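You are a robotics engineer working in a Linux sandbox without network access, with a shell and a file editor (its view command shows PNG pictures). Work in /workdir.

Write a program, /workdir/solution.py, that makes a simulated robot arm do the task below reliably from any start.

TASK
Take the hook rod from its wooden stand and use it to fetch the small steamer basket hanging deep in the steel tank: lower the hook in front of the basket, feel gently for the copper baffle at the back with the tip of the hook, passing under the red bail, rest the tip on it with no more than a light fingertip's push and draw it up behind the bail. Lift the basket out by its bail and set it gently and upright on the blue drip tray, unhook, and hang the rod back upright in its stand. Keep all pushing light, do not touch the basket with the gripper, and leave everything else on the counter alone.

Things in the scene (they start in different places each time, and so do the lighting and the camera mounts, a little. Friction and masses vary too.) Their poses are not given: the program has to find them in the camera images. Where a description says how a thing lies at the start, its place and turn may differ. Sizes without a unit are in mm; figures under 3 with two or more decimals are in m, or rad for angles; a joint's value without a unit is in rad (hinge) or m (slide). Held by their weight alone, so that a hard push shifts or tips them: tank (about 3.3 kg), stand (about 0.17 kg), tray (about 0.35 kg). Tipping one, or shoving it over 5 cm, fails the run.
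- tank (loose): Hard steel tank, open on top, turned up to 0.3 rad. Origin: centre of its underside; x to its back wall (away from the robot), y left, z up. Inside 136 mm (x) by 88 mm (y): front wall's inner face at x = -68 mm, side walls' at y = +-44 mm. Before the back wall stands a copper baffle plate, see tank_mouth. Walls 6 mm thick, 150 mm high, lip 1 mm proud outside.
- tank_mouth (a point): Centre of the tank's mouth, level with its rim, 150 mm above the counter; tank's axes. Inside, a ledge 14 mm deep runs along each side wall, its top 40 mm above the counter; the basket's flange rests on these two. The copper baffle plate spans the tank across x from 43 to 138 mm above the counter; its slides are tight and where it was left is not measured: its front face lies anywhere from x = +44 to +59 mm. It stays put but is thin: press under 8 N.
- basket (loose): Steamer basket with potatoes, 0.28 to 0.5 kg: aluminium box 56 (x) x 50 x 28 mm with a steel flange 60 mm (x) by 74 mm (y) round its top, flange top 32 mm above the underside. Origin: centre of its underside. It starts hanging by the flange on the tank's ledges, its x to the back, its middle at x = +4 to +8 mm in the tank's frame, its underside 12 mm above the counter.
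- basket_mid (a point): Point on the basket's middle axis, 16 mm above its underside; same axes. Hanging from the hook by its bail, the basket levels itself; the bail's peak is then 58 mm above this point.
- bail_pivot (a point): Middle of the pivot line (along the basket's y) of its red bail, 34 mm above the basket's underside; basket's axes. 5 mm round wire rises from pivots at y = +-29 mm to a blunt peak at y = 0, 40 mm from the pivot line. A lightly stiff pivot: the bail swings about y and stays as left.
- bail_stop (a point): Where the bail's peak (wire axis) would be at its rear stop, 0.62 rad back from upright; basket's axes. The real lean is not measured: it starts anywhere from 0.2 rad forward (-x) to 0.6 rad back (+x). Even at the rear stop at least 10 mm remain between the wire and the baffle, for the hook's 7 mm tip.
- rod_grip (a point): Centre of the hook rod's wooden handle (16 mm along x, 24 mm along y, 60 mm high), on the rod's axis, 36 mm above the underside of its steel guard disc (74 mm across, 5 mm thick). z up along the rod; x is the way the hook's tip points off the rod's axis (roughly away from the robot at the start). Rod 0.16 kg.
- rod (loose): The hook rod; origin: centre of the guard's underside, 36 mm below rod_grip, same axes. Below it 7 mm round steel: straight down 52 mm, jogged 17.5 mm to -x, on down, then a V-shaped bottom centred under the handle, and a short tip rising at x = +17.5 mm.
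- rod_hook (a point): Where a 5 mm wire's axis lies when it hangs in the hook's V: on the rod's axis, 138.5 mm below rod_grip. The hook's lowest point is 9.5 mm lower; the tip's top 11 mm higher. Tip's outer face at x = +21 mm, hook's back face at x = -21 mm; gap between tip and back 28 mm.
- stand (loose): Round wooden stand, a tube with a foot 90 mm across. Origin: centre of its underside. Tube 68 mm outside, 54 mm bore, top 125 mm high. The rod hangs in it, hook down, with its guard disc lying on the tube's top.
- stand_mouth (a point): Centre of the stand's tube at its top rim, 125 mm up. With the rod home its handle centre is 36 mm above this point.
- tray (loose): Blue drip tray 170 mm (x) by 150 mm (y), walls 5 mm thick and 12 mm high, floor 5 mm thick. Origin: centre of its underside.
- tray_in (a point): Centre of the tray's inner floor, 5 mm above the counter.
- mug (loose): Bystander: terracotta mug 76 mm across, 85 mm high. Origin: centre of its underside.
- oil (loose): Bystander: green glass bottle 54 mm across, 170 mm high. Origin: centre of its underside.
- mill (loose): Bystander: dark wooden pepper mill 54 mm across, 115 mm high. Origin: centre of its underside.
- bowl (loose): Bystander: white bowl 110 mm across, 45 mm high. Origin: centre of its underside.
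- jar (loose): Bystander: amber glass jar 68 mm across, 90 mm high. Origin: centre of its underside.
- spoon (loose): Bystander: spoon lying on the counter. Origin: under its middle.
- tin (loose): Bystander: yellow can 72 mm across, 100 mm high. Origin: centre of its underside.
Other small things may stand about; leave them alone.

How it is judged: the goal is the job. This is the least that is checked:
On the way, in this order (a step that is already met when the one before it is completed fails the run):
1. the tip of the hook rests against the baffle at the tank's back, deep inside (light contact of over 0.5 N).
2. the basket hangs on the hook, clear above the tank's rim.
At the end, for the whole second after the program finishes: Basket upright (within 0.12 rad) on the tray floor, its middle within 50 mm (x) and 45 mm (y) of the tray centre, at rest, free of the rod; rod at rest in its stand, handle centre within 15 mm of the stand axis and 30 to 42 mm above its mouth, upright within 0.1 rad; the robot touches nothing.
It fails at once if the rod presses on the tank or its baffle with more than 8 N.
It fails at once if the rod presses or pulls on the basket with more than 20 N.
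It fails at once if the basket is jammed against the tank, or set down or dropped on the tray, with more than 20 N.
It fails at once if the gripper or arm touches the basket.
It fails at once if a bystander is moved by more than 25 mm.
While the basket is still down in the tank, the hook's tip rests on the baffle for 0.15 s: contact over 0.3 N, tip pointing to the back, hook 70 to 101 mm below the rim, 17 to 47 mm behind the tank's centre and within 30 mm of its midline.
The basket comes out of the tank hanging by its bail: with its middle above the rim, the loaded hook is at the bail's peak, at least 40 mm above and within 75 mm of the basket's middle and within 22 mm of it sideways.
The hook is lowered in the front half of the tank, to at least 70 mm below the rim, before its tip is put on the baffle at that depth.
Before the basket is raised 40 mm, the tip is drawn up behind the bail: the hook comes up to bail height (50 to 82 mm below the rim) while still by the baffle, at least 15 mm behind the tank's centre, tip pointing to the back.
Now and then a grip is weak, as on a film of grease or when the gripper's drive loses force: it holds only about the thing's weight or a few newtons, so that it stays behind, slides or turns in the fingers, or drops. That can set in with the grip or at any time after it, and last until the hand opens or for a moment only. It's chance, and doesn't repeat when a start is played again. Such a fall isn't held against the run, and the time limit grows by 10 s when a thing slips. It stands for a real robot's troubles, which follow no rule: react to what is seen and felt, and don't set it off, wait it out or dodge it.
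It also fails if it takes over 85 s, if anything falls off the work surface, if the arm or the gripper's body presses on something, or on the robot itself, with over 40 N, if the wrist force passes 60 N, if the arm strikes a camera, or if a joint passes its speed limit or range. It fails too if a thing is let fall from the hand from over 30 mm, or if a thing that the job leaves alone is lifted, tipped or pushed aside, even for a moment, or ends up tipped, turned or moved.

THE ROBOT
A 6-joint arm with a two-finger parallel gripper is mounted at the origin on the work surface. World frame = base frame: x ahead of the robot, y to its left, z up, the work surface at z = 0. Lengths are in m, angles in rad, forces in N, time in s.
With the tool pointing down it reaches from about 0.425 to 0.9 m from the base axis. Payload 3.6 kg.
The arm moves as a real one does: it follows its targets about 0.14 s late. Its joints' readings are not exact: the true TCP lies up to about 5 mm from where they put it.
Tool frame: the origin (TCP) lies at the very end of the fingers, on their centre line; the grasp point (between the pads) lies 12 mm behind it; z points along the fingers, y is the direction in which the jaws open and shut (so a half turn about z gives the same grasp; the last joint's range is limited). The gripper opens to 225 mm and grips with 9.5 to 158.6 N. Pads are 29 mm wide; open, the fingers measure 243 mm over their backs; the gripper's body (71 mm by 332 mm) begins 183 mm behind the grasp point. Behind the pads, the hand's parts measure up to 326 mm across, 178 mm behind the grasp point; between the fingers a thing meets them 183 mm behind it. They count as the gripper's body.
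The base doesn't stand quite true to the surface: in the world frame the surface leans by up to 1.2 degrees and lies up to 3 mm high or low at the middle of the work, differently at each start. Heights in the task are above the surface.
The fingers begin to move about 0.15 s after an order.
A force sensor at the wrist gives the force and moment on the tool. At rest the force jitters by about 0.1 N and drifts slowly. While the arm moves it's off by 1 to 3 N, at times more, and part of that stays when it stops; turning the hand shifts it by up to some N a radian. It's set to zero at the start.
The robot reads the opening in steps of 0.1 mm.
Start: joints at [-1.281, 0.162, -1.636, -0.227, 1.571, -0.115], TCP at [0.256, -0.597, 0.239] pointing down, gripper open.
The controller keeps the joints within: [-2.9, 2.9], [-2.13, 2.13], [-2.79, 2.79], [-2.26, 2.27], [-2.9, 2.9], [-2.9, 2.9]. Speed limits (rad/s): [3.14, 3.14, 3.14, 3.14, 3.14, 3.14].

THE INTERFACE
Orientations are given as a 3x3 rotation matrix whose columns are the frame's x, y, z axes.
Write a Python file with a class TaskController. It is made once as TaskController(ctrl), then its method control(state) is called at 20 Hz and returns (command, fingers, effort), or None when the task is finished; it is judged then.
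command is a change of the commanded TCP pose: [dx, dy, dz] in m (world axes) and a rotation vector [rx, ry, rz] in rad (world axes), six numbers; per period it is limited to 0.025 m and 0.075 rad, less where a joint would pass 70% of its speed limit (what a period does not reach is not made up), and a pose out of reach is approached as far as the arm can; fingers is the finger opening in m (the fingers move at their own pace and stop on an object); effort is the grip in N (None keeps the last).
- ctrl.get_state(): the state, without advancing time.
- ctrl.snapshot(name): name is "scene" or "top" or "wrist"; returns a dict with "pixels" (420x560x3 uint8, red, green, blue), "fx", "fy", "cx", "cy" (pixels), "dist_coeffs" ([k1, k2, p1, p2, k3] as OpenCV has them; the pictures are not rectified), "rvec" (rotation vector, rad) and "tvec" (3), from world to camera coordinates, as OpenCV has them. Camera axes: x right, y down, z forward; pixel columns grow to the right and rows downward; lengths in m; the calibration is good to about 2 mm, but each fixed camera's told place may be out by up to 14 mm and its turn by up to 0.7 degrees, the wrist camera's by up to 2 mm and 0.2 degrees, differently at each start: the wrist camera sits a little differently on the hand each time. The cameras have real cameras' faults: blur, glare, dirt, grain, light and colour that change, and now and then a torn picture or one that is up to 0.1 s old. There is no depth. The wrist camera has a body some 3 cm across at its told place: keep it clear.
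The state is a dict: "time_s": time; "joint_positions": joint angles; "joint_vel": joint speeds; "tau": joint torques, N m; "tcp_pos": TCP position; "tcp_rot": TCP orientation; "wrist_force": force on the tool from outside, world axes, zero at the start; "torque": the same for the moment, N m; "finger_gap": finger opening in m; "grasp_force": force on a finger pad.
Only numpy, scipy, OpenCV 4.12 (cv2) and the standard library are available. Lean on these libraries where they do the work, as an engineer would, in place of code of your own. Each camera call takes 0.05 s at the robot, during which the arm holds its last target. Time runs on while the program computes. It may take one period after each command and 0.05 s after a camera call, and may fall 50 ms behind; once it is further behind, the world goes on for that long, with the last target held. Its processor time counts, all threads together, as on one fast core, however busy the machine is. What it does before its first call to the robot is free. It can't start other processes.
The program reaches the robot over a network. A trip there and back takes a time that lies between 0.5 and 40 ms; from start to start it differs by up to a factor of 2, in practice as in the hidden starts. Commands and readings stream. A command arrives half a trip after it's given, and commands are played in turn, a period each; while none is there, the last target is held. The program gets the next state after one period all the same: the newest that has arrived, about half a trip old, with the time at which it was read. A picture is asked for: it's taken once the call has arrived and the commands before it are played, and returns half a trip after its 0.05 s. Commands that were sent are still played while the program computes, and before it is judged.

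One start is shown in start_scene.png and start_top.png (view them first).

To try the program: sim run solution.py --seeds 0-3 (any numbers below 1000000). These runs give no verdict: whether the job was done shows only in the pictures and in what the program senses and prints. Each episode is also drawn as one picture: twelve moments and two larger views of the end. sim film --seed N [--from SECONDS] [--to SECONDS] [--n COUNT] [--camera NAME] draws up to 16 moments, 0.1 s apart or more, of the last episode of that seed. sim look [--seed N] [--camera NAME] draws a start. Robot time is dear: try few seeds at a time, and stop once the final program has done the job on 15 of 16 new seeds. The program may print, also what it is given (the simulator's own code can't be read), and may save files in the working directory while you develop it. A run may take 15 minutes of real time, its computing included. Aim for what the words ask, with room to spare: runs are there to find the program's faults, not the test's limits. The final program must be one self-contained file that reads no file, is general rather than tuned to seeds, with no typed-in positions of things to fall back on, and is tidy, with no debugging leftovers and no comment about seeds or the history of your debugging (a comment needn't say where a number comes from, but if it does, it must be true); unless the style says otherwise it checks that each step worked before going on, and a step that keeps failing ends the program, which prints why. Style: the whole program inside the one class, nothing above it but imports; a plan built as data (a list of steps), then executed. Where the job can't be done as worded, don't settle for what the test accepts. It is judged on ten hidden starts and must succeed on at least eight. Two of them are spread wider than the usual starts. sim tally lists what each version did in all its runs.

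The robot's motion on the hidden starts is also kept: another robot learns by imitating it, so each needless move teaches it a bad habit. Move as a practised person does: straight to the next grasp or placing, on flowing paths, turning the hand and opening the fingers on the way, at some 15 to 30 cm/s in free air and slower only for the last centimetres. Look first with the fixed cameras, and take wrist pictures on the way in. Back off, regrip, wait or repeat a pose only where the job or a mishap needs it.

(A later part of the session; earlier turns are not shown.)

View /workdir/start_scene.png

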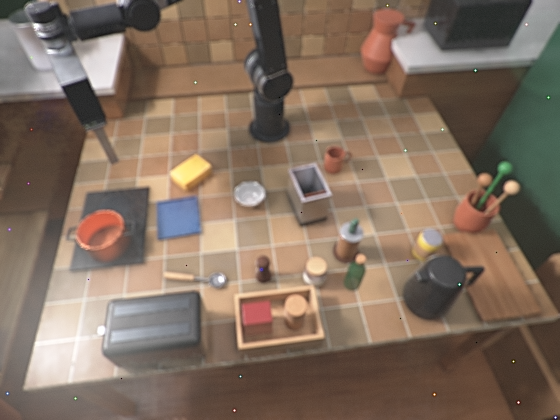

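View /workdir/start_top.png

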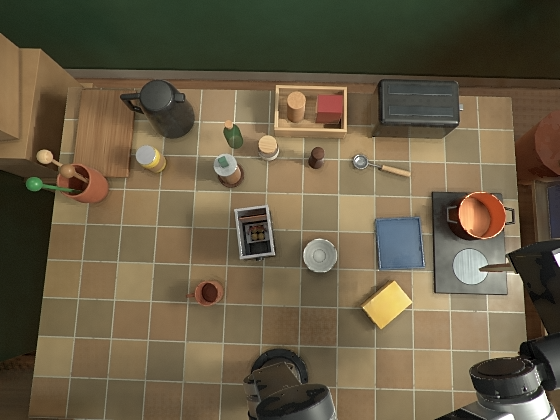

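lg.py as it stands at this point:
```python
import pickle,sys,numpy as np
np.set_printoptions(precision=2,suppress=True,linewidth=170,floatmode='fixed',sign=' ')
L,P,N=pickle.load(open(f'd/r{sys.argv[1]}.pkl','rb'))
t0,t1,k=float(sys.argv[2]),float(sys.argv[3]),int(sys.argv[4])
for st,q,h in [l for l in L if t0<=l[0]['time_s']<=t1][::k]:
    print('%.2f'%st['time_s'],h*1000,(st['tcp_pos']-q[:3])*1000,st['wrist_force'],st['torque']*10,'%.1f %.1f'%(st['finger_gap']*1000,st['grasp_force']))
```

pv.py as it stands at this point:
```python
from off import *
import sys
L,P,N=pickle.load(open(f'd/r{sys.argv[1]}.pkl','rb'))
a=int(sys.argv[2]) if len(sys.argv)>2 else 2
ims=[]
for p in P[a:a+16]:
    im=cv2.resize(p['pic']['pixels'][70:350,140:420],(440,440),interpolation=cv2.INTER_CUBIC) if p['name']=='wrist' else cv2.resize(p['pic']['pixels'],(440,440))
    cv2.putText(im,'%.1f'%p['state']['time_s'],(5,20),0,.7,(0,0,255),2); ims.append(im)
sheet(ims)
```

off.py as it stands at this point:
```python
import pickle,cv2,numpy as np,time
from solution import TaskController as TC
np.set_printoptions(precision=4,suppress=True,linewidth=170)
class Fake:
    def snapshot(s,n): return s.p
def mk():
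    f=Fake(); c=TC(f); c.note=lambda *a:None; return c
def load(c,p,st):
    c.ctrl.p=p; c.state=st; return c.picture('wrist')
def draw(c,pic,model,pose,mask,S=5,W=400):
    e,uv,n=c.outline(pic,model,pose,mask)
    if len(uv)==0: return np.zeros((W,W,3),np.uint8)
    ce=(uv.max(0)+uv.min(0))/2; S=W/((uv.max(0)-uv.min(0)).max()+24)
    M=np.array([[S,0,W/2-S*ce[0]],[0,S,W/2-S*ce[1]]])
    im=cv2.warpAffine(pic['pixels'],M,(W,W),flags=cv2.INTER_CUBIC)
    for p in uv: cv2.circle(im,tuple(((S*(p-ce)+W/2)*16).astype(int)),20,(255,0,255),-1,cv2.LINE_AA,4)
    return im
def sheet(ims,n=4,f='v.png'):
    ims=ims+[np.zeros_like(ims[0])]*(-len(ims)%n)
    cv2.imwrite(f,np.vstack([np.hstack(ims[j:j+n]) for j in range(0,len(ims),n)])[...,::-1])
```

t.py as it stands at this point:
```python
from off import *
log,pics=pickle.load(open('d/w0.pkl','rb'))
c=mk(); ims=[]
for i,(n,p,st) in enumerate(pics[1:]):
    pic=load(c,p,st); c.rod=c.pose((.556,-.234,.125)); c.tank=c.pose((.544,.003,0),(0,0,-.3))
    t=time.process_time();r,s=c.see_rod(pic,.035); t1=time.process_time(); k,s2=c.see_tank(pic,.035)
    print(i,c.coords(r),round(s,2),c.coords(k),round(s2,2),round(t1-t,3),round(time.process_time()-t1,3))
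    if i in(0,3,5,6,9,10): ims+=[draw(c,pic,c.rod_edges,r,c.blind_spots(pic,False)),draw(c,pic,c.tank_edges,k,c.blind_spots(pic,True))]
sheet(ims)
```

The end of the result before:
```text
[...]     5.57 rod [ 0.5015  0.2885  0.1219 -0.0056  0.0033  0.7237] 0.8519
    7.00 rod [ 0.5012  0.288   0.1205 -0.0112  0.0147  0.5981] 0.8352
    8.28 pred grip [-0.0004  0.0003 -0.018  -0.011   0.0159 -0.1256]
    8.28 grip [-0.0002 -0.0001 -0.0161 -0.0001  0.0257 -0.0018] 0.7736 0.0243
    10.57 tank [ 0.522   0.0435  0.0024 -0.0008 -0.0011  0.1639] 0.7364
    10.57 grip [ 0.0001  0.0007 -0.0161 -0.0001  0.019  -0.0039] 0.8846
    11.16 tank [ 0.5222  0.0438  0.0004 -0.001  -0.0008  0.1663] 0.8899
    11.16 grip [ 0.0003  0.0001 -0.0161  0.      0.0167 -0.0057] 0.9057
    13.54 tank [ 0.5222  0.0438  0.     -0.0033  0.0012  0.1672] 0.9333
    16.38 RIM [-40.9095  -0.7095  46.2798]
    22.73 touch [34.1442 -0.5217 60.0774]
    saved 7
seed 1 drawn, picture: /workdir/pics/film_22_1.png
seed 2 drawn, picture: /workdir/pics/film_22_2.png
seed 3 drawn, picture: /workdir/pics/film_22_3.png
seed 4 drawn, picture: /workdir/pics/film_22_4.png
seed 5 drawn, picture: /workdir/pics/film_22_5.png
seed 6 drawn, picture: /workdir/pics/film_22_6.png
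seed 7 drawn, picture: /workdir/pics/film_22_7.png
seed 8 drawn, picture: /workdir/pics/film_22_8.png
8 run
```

```bash
cd /workdir; sim film --seed 4 --from 6 --to 12 --n 12 --camera wrist; python3 lg.py 4 12 26 6;  python3 pv.py 4
```

View /workdir/pics/film_22_4.png

View /workdir/v.png

```text
picture: /workdir/pics/part_0_4.png
12.03 [-38.04   0.86  61.43] [ 2.30  0.53  3.43] [ 3.17 -1.03 -0.58] [ -2.39 -29.25  -0.95] 23.5 90.0
12.32 [-38.00   0.85  61.40] [ 2.33  0.53  3.39] [ 3.16 -1.08 -0.56] [ -2.30 -28.72  -1.06] 23.5 90.0
12.72 [-35.05   0.68  59.16] [ 2.30  0.54  3.99] [ 3.18 -0.95 -0.53] [ -2.26 -28.76  -0.88] 23.5 90.0
13.02 [-34.92   0.64  58.31] [ 2.38  0.50  4.63] [ 2.99 -1.04 -0.11] [ -2.49 -27.63  -1.01] 23.5 90.0
13.32 [-34.94   0.63  56.76] [ 2.37  0.49  4.58] [ 2.92 -1.28 -0.04] [ -2.41 -27.50  -0.89] 23.5 90.0
13.62 [-34.94   0.64  55.24] [ 2.37  0.50  4.56] [ 2.81 -1.11  0.09] [ -2.66 -27.10  -1.04] 23.5 90.0
13.92 [-34.93   0.66  53.73] [ 2.38  0.52  4.56] [ 2.72 -1.27  0.10] [ -2.40 -26.84  -0.96] 23.5 90.0
14.22 [-34.93   0.64  52.22] [ 2.38  0.49  4.55] [ 2.73 -1.06  0.27] [ -2.34 -26.69  -0.99] 23.5 90.0
14.52 [-34.93   0.63  50.70] [ 2.37  0.49  4.53] [ 2.62 -0.97  0.26] [ -2.46 -26.28  -1.04] 23.5 90.0
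14.82 [-34.96   0.65  49.16] [ 2.35  0.50  4.49] [ 2.50 -1.09  0.21] [ -2.42 -26.12  -1.11] 23.5 90.0
15.12 [-34.95   0.65  47.65] [ 2.36  0.50  4.48] [ 2.67 -1.02  0.24] [ -2.39 -26.00  -0.88] 23.5 90.0
15.42 [-34.93   0.65  46.16] [ 2.37  0.51  4.49] [ 2.64 -0.92  0.23] [ -2.37 -25.73  -0.94] 23.5 90.0
15.72 [-34.45   0.53  45.08] [ 2.31  0.37  0.78] [ 0.91  0.68  6.24] [  2.81 -18.53  -1.41] 23.5 90.0
16.02 [-36.74   1.16  46.24] [ -0.89   0.86 -12.01] [ 3.78 -1.34 -3.43] [ -3.56 -33.61  -1.06] 23.5 90.0
16.32 [-37.33   1.22  54.91] [-0.81  0.71 -4.59] [ 0.79 -0.68 -2.53] [ -0.30 -18.75  -1.01] 23.5 90.0
16.62 [-36.59  -0.39  58.64] [-4.04 -0.16 -0.84] [-1.91 -0.79 -1.87] [-0.80 -7.23 -0.96] 23.5 90.0
16.92 [-30.84   0.16  60.26] [-12.87   1.20   0.81] [-4.48 -0.25 -1.13] [ 0.12  2.53 -0.81] 23.5 90.0
17.22 [-14.49  -0.23  60.07] [-11.33   0.71   0.61] [-4.24 -0.61 -1.36] [-0.21  1.79 -0.95] 23.5 90.0
17.52 [ 0.55 -0.35 59.95] [-10.96   0.57   0.49] [-3.65 -0.40 -1.47] [-0.15  1.79 -1.00] 23.5 90.0
17.82 [13.87 -0.34 60.03] [-1.27 -0.22  0.53] [-3.26 -0.43 -1.26] [-0.14  0.68 -0.94] 23.5 90.0
18.12 [15.24 -0.31 60.03] [ 0.08 -0.30  0.53] [-3.91 -0.65 -1.39] [-0.10  1.61 -0.93] 23.5 90.0
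18.42 [15.62 -0.41 60.11] [-0.93 -0.31  0.62] [-4.01 -0.61 -1.23] [-0.39  1.72 -0.88] 23.5 90.0
18.72 [16.99 -0.27 59.99] [-1.01 -0.17  0.49] [-3.90 -0.55 -1.21] [-0.15  1.90 -0.90] 23.5 90.0
19.02 [18.52 -0.28 60.02] [-0.99 -0.19  0.52] [-4.10 -0.56 -1.28] [-0.28  1.82 -0.95] 23.5 90.0
19.32 [20.00 -0.31 60.00] [-1.01 -0.21  0.51] [-3.96 -0.45 -1.24] [-0.25  1.63 -0.87] 23.5 90.0
19.62 [21.50 -0.30 60.01] [-1.01 -0.20  0.51] [-3.79 -0.59 -1.11] [-0.29  1.68 -0.94] 23.5 90.0
19.92 [23.01 -0.30 60.01] [-1.00 -0.21  0.51] [-4.01 -0.48 -1.19] [-0.20  1.77 -1.01] 23.5 90.0
20.22 [24.51 -0.30 60.02] [-1.00 -0.20  0.52] [-4.07 -0.45 -0.97] [-0.18  1.78 -1.12] 23.5 90.0
20.52 [26.00 -0.28 59.99] [-1.01 -0.19  0.50] [-4.22 -0.34 -1.12] [-0.22  1.76 -0.99] 23.5 90.0
20.82 [27.50 -0.30 59.99] [-1.01 -0.20  0.50] [-4.11 -0.68 -1.20] [-0.19  1.73 -0.84] 23.5 90.0
21.12 [28.97 -0.26 59.97] [-1.03 -0.17  0.47] [-4.36 -0.67 -1.13] [-0.15  3.29 -1.00] 23.5 90.0
21.42 [30.49 -0.27 59.99] [-1.02 -0.18  0.49] [-4.30 -0.44 -1.15] [-0.21  3.19 -0.83] 23.5 90.0
21.72 [31.98 -0.28 59.98] [-1.02 -0.19  0.48] [-4.33 -0.43 -1.00] [-0.11  2.98 -0.99] 23.5 90.0
22.02 [33.50 -0.27 59.98] [-1.01 -0.18  0.48] [-4.30 -0.42 -1.19] [-0.20  3.07 -0.93] 23.5 90.0
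22.32 [35.01 -0.26 60.00] [-1.00 -0.17  0.51] [-4.50 -0.41 -1.33] [-0.04  3.14 -1.07] 23.5 90.0
22.62 [36.48 -0.27 59.98] [-1.02 -0.18  0.48] [-4.39 -0.39 -1.42] [ 0.04  3.12 -1.03] 23.5 90.0
22.92 [38.02 -0.24 60.00] [-0.99 -0.17  0.50] [-4.38 -0.14 -1.31] [ 0.18  3.03 -0.97] 23.5 90.0
23.22 [39.51 -0.25 60.00] [-1.00 -0.16  0.50] [-4.35 -0.48 -1.21] [ 0.14  3.05 -0.89] 23.5 90.0
23.52 [41.02 -0.24 60.00] [-0.99 -0.16  0.50] [-4.39 -0.54 -1.28] [ 0.13  3.04 -0.83] 23.5 90.0
23.82 [42.52 -0.24 60.00] [-0.99 -0.16  0.50] [-4.39 -0.36 -1.19] [ 0.23  3.10 -0.82] 23.5 90.0
24.12 [44.02 -0.22 59.99] [-0.97 -0.14  0.49] [-4.22 -0.54 -1.35] [ 0.31  3.12 -0.91] 23.5 90.0
24.42 [45.17 -0.21 59.97] [ 0.04 -0.21  0.47] [-4.23 -0.49 -1.31] [ 0.33  3.02 -0.94] 23.5 90.0
24.72 [45.28 -0.24 60.01] [ 0.13 -0.25 -0.14] [-4.18 -0.49 -1.43] [ 0.17  3.06 -0.80] 23.5 90.0
25.02 [47.97 -0.87 62.86] [ 2.31 -0.95 -4.44] [-4.97 -0.54 -0.41] [ 0.37  8.55 -0.92] 23.5 90.0
25.32 [45.47 -0.26 68.38] [ 0.49 -0.35 -6.16] [-4.15  0.62 -1.73] [ 3.74  3.70 -1.10] 23.5 90.0
25.62 [45.34 -0.27 76.44] [ 1.29 -0.38 -1.22] [-4.49 -0.47 -2.84] [ 0.27  3.83 -0.91] 23.5 90.0
25.92 [44.43 -0.08 81.64] [11.36 -0.87  2.31] [-3.84 -0.66 -5.46] [ 0.15  3.99 -0.92] 23.5 90.0
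```

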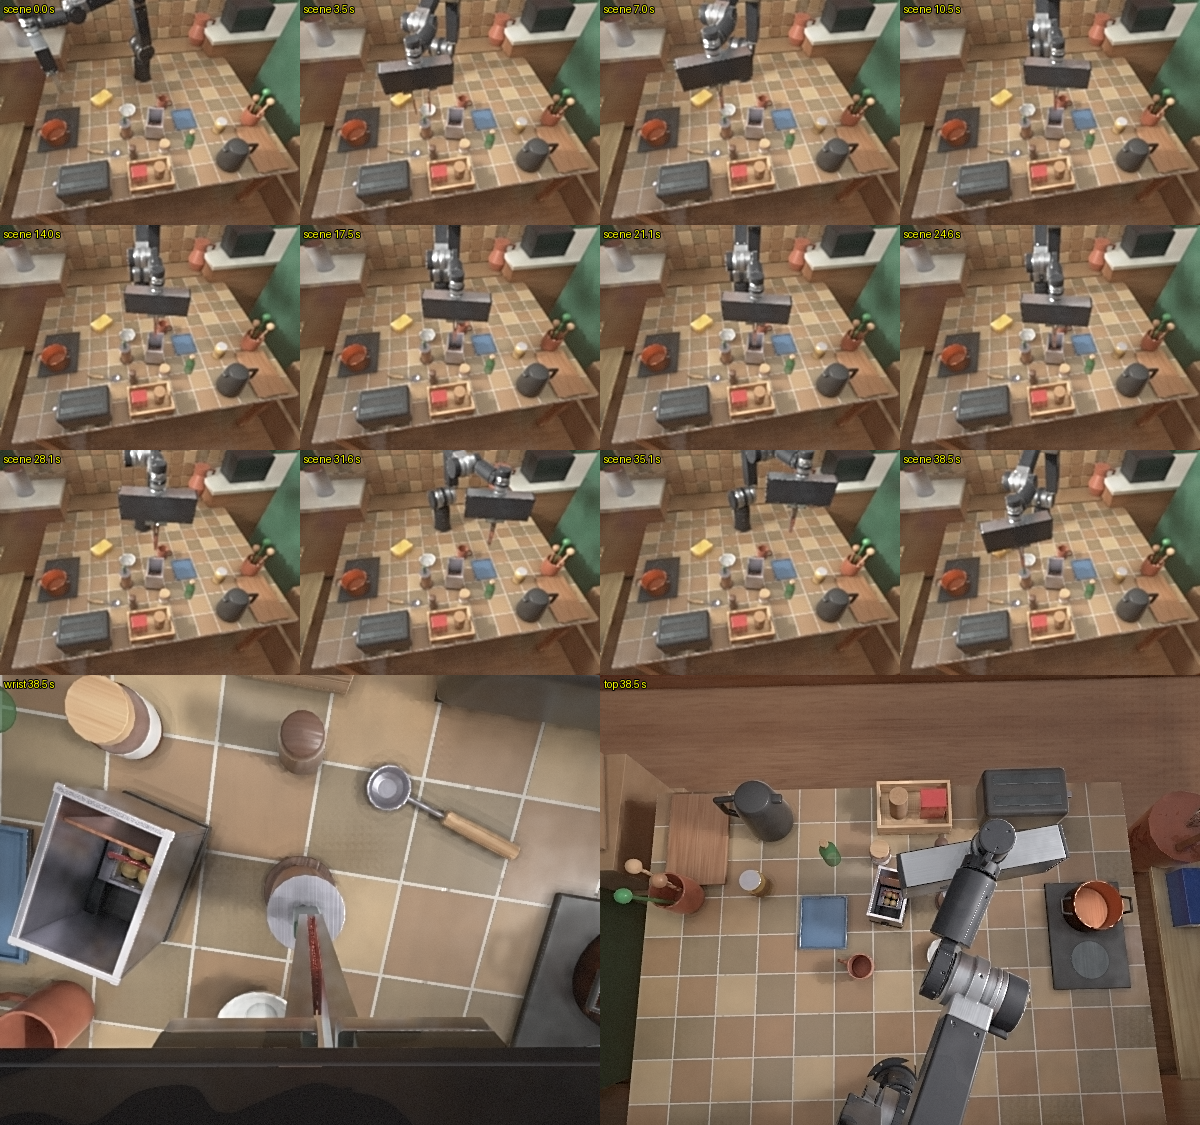

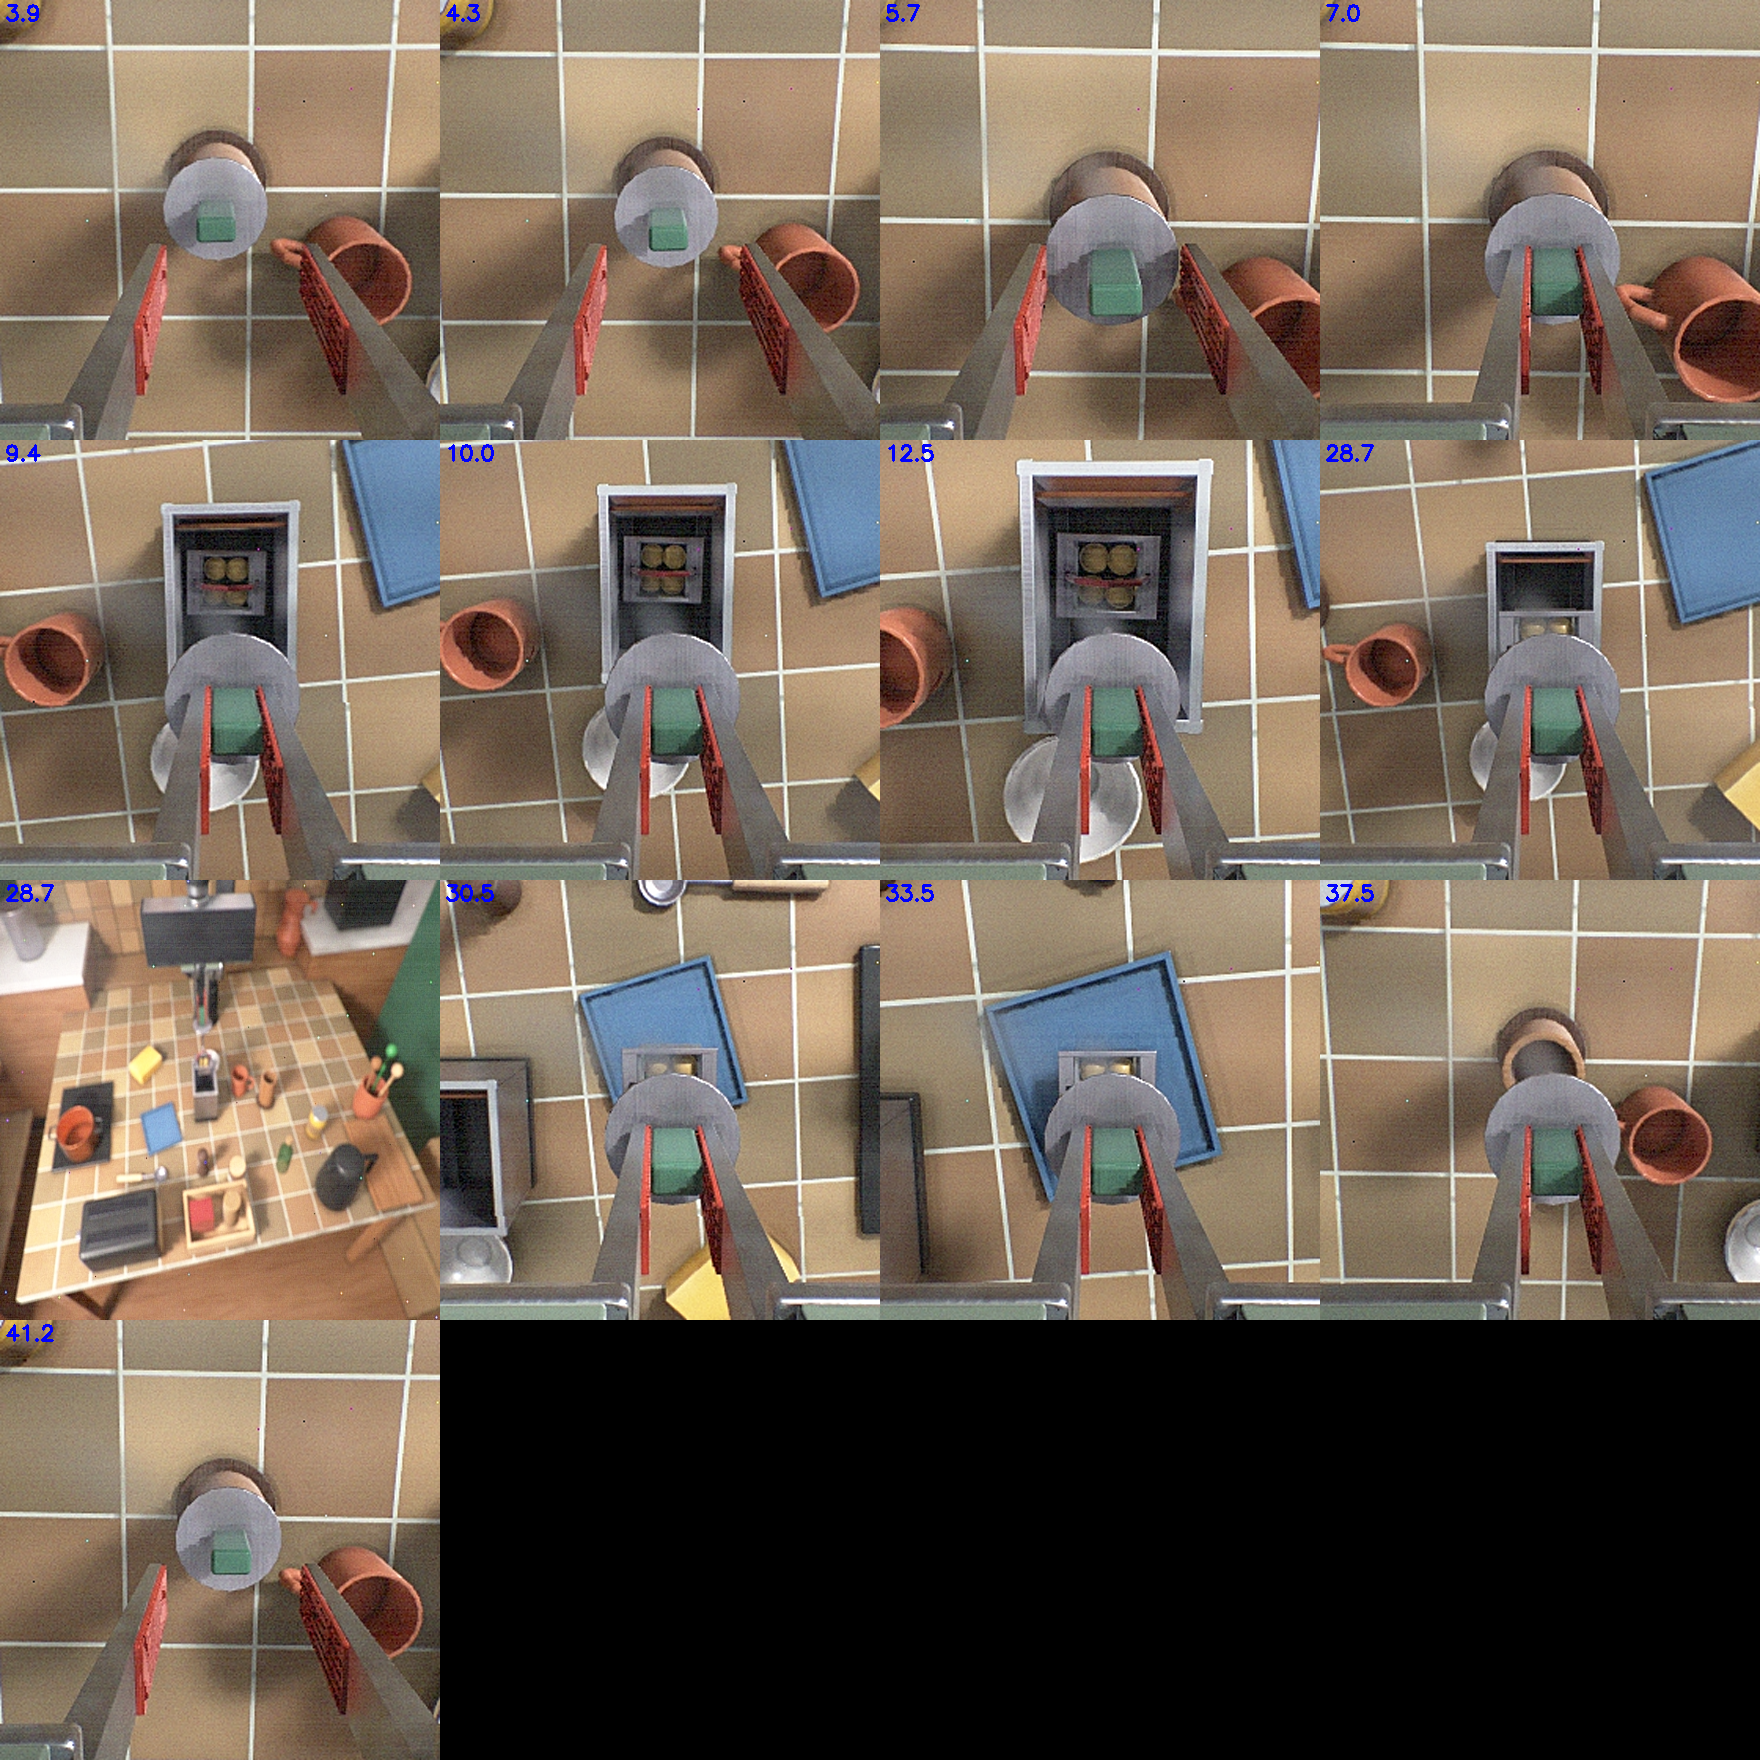

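```bash
cd /workdir; cat > t.py <<'E'
from off import *
L,P,N=pickle.load(open('d/r4.pkl','rb'))
c=mk()
for st,q,h in L:
    if 9.8<st['time_s']<12.6 or 17<st['time_s']<17.2:
        c.state=st; print('%.2f'%st['time_s'],st['joint_positions'],q,c.coords(c.hand())[3:5],(h*1000).round(1),st['wrist_force'].round(1))
ims=[]
for p in P[6:10]:
    pic=load(c,p['pic'],p['state']); vars(c).update(p['attrs']); k,s=c.see_tank(pic,.03); print(c.coords(k),s)
    ims.append(draw(c,pic,c.tank_edges,k,c.blind_spots(pic,True)))
sheet(ims)
E
python3 t.py
```

View /workdir/v.png

```text
9.83 [-0.3415 -0.4165 -1.9426  0.0262  1.5743 -0.2506] [ 0.4127 -0.0684  0.3048 -0.0003 -0.0219 -0.0808] [-0.0012 -0.0188] [-29.2   0.5 185. ] [-3.7 -0.5 -1.3]
9.88 [-0.3446 -0.4251 -1.947   0.0288  1.5749 -0.258 ] [ 0.4127 -0.0684  0.3048 -0.0003 -0.0219 -0.0808] [-0.0012 -0.0205] [-31.8   0.1 185.3] [-4.8 -0.2 -1.3]
9.93 [-0.3471 -0.4315 -1.9502  0.0306  1.5753 -0.2633] [ 0.4127 -0.0684  0.3048 -0.0003 -0.0219 -0.0808] [-0.0012 -0.0219] [-33.6  -0.2 185.6] [-5.4 -0.5 -0.9]
9.98 [-0.3485 -0.4352 -1.9521  0.0317  1.5757 -0.2663] [ 0.4127 -0.0684  0.3048 -0.0003 -0.0217 -0.0808] [-0.0011 -0.0228] [-32.7  -0.4 185.8] [-4.7 -0.5 -1.4]
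10.12 [-0.3499 -0.4379 -1.9538  0.0324  1.5763 -0.2689] [ 0.4125 -0.0684  0.3047 -0.0003 -0.0202 -0.0803] [-0.0007 -0.0231] [-33.6  -0.4 185.7] [-3.8 -0.3 -1.1]
10.18 [-0.35   -0.438  -1.954   0.0325  1.5763 -0.2691] [ 0.4122 -0.0684  0.3047 -0.0004 -0.0174 -0.0793] [-0.0006 -0.023 ] [-33.7  -0.4 185.7] [-3.7 -0.4 -1.2]
10.22 [-0.35   -0.438  -1.954   0.0326  1.5764 -0.2692] [ 0.4119 -0.0683  0.3047 -0.0006 -0.0147 -0.0784] [-0.0005 -0.0228] [-33.8  -0.4 185.6] [-3.7 -0.6 -0.9]
10.28 [-0.35   -0.438  -1.954   0.0331  1.5764 -0.2693] [ 0.4118 -0.0683  0.3047 -0.0006 -0.0132 -0.0779] [-0.0004 -0.0224] [-34.   -0.3 185.5] [-3.5 -0.5 -0.8]
10.32 [-0.35   -0.438  -1.954   0.0347  1.5764 -0.2694] [ 0.4118 -0.0683  0.3047 -0.0006 -0.013  -0.0778] [ 0.     -0.0209] [-34.8  -0.1 185.1] [-3.8 -0.6 -1. ]
10.38 [-0.35   -0.438  -1.954   0.0371  1.5764 -0.2696] [ 0.4118 -0.0683  0.3045 -0.0006 -0.013  -0.0778] [ 0.0007 -0.0186] [-35.9   0.2 184.5] [-4.  -0.5 -1.2]
10.43 [-0.35   -0.438  -1.954   0.0397  1.5764 -0.2699] [ 0.4117 -0.0683  0.3028 -0.0006 -0.013  -0.0778] [ 0.0014 -0.0161] [-37.2   0.6 183.9] [-4.2 -0.6 -1.6]
10.47 [-0.35   -0.438  -1.9539  0.0417  1.5764 -0.27  ] [ 0.4115 -0.0683  0.2989 -0.0006 -0.013  -0.0778] [ 0.0019 -0.0142] [-38.1   0.9 183.4] [-5.6  0.1 -2.8]
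10.53 [-0.35   -0.4373 -1.9529  0.0425  1.5764 -0.2701] [ 0.4113 -0.0683  0.2934 -0.0006 -0.013  -0.0778] [ 0.002  -0.0137] [-38.1   0.8 183.5] [-4.  -0.3 -1.2]
10.57 [-0.35   -0.4365 -1.9526  0.0425  1.5764 -0.2701] [ 0.4111 -0.0682  0.2876 -0.0006 -0.013  -0.0778] [ 0.0021 -0.0133] [-38.1   0.8 183.4] [-4.4 -0.6 -1.8]
10.62 [-0.35   -0.436  -1.9527  0.0424  1.5764 -0.2702] [ 0.4109 -0.0682  0.2818 -0.0006 -0.013  -0.0778] [ 0.0023 -0.0128] [-38.1   0.8 183.2] [-5.5  0.1 -2.8]
10.68 [-0.35   -0.4359 -1.9571  0.035   1.5764 -0.2703] [ 0.4106 -0.0682  0.276  -0.0006 -0.013  -0.0778] [ 0.0015 -0.0156] [-36.6   0.4 182.3] [-3.7 -1.1  2.2]
10.72 [-0.35   -0.4359 -1.9685  0.0216  1.5764 -0.2704] [ 0.4104 -0.0682  0.2702 -0.0006 -0.013  -0.0778] [ 0.0009 -0.0176] [-35.4   0.1 178.9] [-3.1 -1.   1.1]
10.78 [-0.35   -0.4359 -1.9839  0.0064  1.5764 -0.2706] [ 0.4102 -0.0682  0.2644 -0.0006 -0.013  -0.0778] [ 0.001  -0.0172] [-35.4   0.1 173.5] [-3.6 -1.3 -0.9]
10.82 [-0.35   -0.4359 -2.0006 -0.009   1.5764 -0.2707] [ 0.4099 -0.0681  0.2586 -0.0006 -0.013  -0.0778] [ 0.0014 -0.016 ] [-35.9   0.2 167.5] [-3.8 -0.8 -1.6]
10.88 [-0.35   -0.4359 -2.0174 -0.0249  1.5763 -0.2708] [ 0.4097 -0.0681  0.2528 -0.0006 -0.013  -0.0778] [ 0.0016 -0.0151] [-36.4   0.3 161.4] [-3.7 -1.  -1.1]
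10.93 [-0.35   -0.4359 -2.0343 -0.0414  1.5764 -0.271 ] [ 0.4095 -0.0681  0.247  -0.0006 -0.013  -0.0778] [ 0.0017 -0.0148] [-36.7   0.4 155.5] [-3.9 -0.5 -0.7]
10.97 [-0.3501 -0.4359 -2.0511 -0.0581  1.5764 -0.2712] [ 0.4092 -0.0681  0.2412 -0.0006 -0.013  -0.0778] [ 0.0017 -0.0147] [-36.9   0.5 149.8] [-4. -1. -1.]
11.03 [-0.35   -0.436  -2.0671 -0.0762  1.5765 -0.2713] [ 0.409  -0.0681  0.2354 -0.0006 -0.013  -0.0778] [ 0.0013 -0.0168] [-36.1   0.4 144.8] [ 0.6  1.  15.7]
11.07 [-0.35   -0.4359 -2.083  -0.0947  1.5765 -0.2714] [ 0.4088 -0.068   0.2296 -0.0006 -0.013  -0.0778] [ 0.0005 -0.0192] [-35.2   0.1 139.9] [ 1.6 -1.1  1.2]
11.12 [-0.35   -0.4352 -2.0997 -0.1119  1.5765 -0.2716] [ 0.4085 -0.068   0.2238 -0.0006 -0.013  -0.0778] [ 0.0006 -0.0191] [-35.5   0.2 134.1] [ 3.1 -1.1  0.7]
11.18 [-0.35   -0.4342 -2.1161 -0.1298  1.5765 -0.2717] [ 0.4083 -0.068   0.218  -0.0006 -0.013  -0.0778] [ 0.0005 -0.0195] [-35.5   0.2 128.4] [ 4.9 -1.6  0.9]
11.22 [-0.35   -0.4328 -2.1323 -0.1478  1.5765 -0.2719] [ 0.4081 -0.068   0.2121 -0.0006 -0.013  -0.0778] [ 0.0004 -0.02  ] [-35.5   0.2 122.7] [ 5.2 -1.3  1.1]
11.28 [-0.35   -0.4312 -2.1483 -0.166   1.5765 -0.272 ] [ 0.4078 -0.0679  0.2063 -0.0006 -0.013  -0.0778] [ 0.0002 -0.0206] [-35.4   0.2 117.2] [ 5.6 -1.9  1.7]
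11.32 [-0.35   -0.4293 -2.1644 -0.1842  1.5765 -0.2722] [ 0.4076 -0.0679  0.2005 -0.0006 -0.013  -0.0778] [ 0.0001 -0.0207] [-35.5   0.2 111.4] [ 4.8 -1.1  1.1]
11.38 [-0.35   -0.4269 -2.1806 -0.2021  1.5765 -0.2723] [ 0.4074 -0.0679  0.1947 -0.0006 -0.013  -0.0778] [ 0.0003 -0.02  ] [-36.    0.3 105.3] [ 3.5 -1.1 -0.2]
11.43 [-0.35   -0.4243 -2.1967 -0.2204  1.5765 -0.2725] [ 0.4071 -0.0679  0.1889 -0.0006 -0.013  -0.0778] [ 0.0005 -0.0196] [-36.4   0.4  99.4] [ 3.5 -0.9  0. ]
11.47 [-0.35   -0.4213 -2.2126 -0.2393  1.5765 -0.2726] [ 0.4069 -0.0679  0.1834 -0.0006 -0.013  -0.0778] [ 0.0004 -0.0197] [-36.5   0.5  93.6] [ 4.1 -1.3  1.2]
11.53 [-0.35   -0.418  -2.2282 -0.2585  1.5765 -0.2728] [ 0.4067 -0.0679  0.1796 -0.0006 -0.013  -0.0778] [ 0.0004 -0.0199] [-36.6   0.5  87.8] [ 4.8 -1.   0.9]
11.57 [-0.35   -0.4144 -2.2438 -0.2779  1.5765 -0.2729] [ 0.4067 -0.0678  0.1779 -0.0006 -0.013  -0.0778] [ 0.0003 -0.0201] [-36.7   0.5  82.1] [ 5.  -1.7  0.3]
11.62 [-0.35   -0.4103 -2.259  -0.2972  1.5765 -0.2731] [ 0.4067 -0.0678  0.1777 -0.0006 -0.013  -0.0778] [ 0.0003 -0.0201] [-36.9   0.6  76.4] [ 5.5 -1.4  0.2]
11.68 [-0.35   -0.4064 -2.2728 -0.3149  1.5766 -0.2732] [ 0.4067 -0.0678  0.1777 -0.0006 -0.013  -0.0778] [ 0.0003 -0.0201] [-37.    0.6  71.2] [ 6.2 -1.7 -0.7]
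11.72 [-0.35   -0.4032 -2.2836 -0.3286  1.5765 -0.2733] [ 0.4067 -0.0678  0.1777 -0.0006 -0.013  -0.0778] [ 0.0004 -0.0198] [-37.3   0.7  67.1] [ 5.5 -1.1 -1.1]
11.78 [-0.35   -0.401  -2.2908 -0.3373  1.5765 -0.2734] [ 0.4067 -0.0678  0.1777 -0.0006 -0.013  -0.0778] [ 0.0005 -0.0192] [-37.8   0.8  64.2] [ 4.1 -1.3 -1.1]
11.82 [-0.35   -0.3998 -2.2947 -0.3419  1.5765 -0.2734] [ 0.4067 -0.0678  0.1777 -0.0006 -0.013  -0.0778] [ 0.0007 -0.0187] [-38.1   0.9  62.6] [ 3.8 -1.3 -1.6]
11.88 [-0.35   -0.3992 -2.2966 -0.3444  1.5765 -0.2734] [ 0.4067 -0.0678  0.1777 -0.0006 -0.013  -0.0778] [ 0.0007 -0.0187] [-38.2   0.9  61.9] [ 3.8 -1.1 -1. ]
11.93 [-0.35   -0.399  -2.2975 -0.3457  1.5765 -0.2735] [ 0.4067 -0.0678  0.1777 -0.0006 -0.013  -0.0778] [ 0.0006 -0.0189] [-38.1   0.9  61.6] [ 3.5 -1.2 -0.7]
11.97 [-0.35   -0.3989 -2.2979 -0.3463  1.5765 -0.2735] [ 0.4067 -0.0678  0.1777 -0.0006 -0.013  -0.0778] [ 0.0006 -0.0189] [-38.1   0.9  61.5] [ 3.2 -1.1 -0.7]
12.03 [-0.35   -0.3988 -2.2981 -0.3466  1.5765 -0.2735] [ 0.4067 -0.0678  0.1777 -0.0006 -0.013  -0.0778] [ 0.0006 -0.019 ] [-38.    0.9  61.4] [ 3.2 -1.  -0.6]
12.07 [-0.35   -0.3988 -2.2982 -0.3468  1.5765 -0.2735] [ 0.4067 -0.0678  0.1777 -0.0006 -0.013  -0.0778] [ 0.0006 -0.0191] [-38.    0.9  61.4] [ 3.1 -1.1 -0.5]
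12.12 [-0.35   -0.3988 -2.2983 -0.3468  1.5765 -0.2735] [ 0.4067 -0.0678  0.1777 -0.0006 -0.013  -0.0778] [ 0.0006 -0.0191] [-38.    0.9  61.4] [ 3.1 -1.  -0.5]
12.18 [-0.35   -0.3988 -2.2983 -0.3469  1.5765 -0.2735] [ 0.4067 -0.0678  0.1777 -0.0006 -0.013  -0.0778] [ 0.0006 -0.0191] [-38.    0.9  61.4] [ 3.1 -1.1 -0.5]
12.22 [-0.35   -0.3988 -2.2983 -0.3469  1.5765 -0.2735] [ 0.4067 -0.0678  0.1777 -0.0006 -0.013  -0.0778] [ 0.0006 -0.0191] [-38.    0.9  61.4] [ 3.1 -1.  -0.5]
12.28 [-0.35   -0.3989 -2.2983 -0.3469  1.5765 -0.2735] [ 0.4067 -0.0678  0.1777 -0.0006 -0.013  -0.0778] [ 0.0006 -0.0191] [-38.    0.9  61.4] [ 3.1 -1.  -0.5]
12.32 [-0.35   -0.3988 -2.2983 -0.3469  1.5765 -0.2735] [ 0.4067 -0.0678  0.1777 -0.0006 -0.013  -0.0778] [ 0.0006 -0.0191] [-38.    0.9  61.4] [ 3.2 -1.1 -0.6]
12.38 [-0.35   -0.3988 -2.2983 -0.3469  1.5765 -0.2735] [ 0.4067 -0.0678  0.1777 -0.0006 -0.013  -0.0778] [ 0.0005 -0.0191] [-38.    0.8  61.4] [ 3.1 -0.9 -0.6]
12.43 [-0.35   -0.3988 -2.2983 -0.3469  1.5765 -0.2735] [ 0.4067 -0.0678  0.1777 -0.0006 -0.013  -0.0778] [ 0.0006 -0.019 ] [-38.    0.9  61.4] [ 3.1 -1.  -0.5]
12.47 [-0.35   -0.3988 -2.2983 -0.3469  1.5765 -0.2735] [ 0.4067 -0.0678  0.1777 -0.0006 -0.013  -0.0778] [ 0.0006 -0.0191] [-35.    0.7  59.2] [ 3.  -1.1 -0.6]
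17.02 [-0.3404 -0.36   -2.269  -0.3489  1.5724 -0.2609] [ 0.432  -0.0697  0.1813 -0.001  -0.0104 -0.08  ] [-0.0012 -0.0108] [-25.   -0.1  60.4] [-4.5 -1.2 -1.1]
17.07 [-0.3389 -0.3522 -2.2651 -0.353   1.5723 -0.2593] [ 0.4344 -0.0699  0.1813 -0.001  -0.0104 -0.08  ] [-0.0013 -0.0109] [-22.2  -0.2  60.4] [-4.5 -0.8 -0.9]
17.12 [-0.3374 -0.3445 -2.2612 -0.3568  1.5723 -0.2577] [ 0.4369 -0.0701  0.1813 -0.001  -0.0104 -0.08  ] [-0.0013 -0.0109] [-19.6  -0.2  60.3] [-3.9 -0.5 -0.9]
17.17 [-0.3359 -0.3369 -2.2573 -0.3604  1.5723 -0.2562] [ 0.4393 -0.0703  0.1813 -0.001  -0.0104 -0.08  ] [-0.0012 -0.0109] [-17.   -0.2  60.2] [-4.1 -0.4 -1.4]
[ 0.4482 -0.072   0.0013  0.0003  0.0015 -0.0817] 0.7878787878787878
[ 0.4627 -0.0734  0.0014 -0.0007 -0.0003 -0.0796] 1.0
[ 0.4594 -0.0735  0.0033 -0.0042  0.0048 -0.0807] 0.9834710743801653
[ 0.4564 -0.0724  0.0011  0.0005  0.005  -0.0821] 0.978494623655914
```

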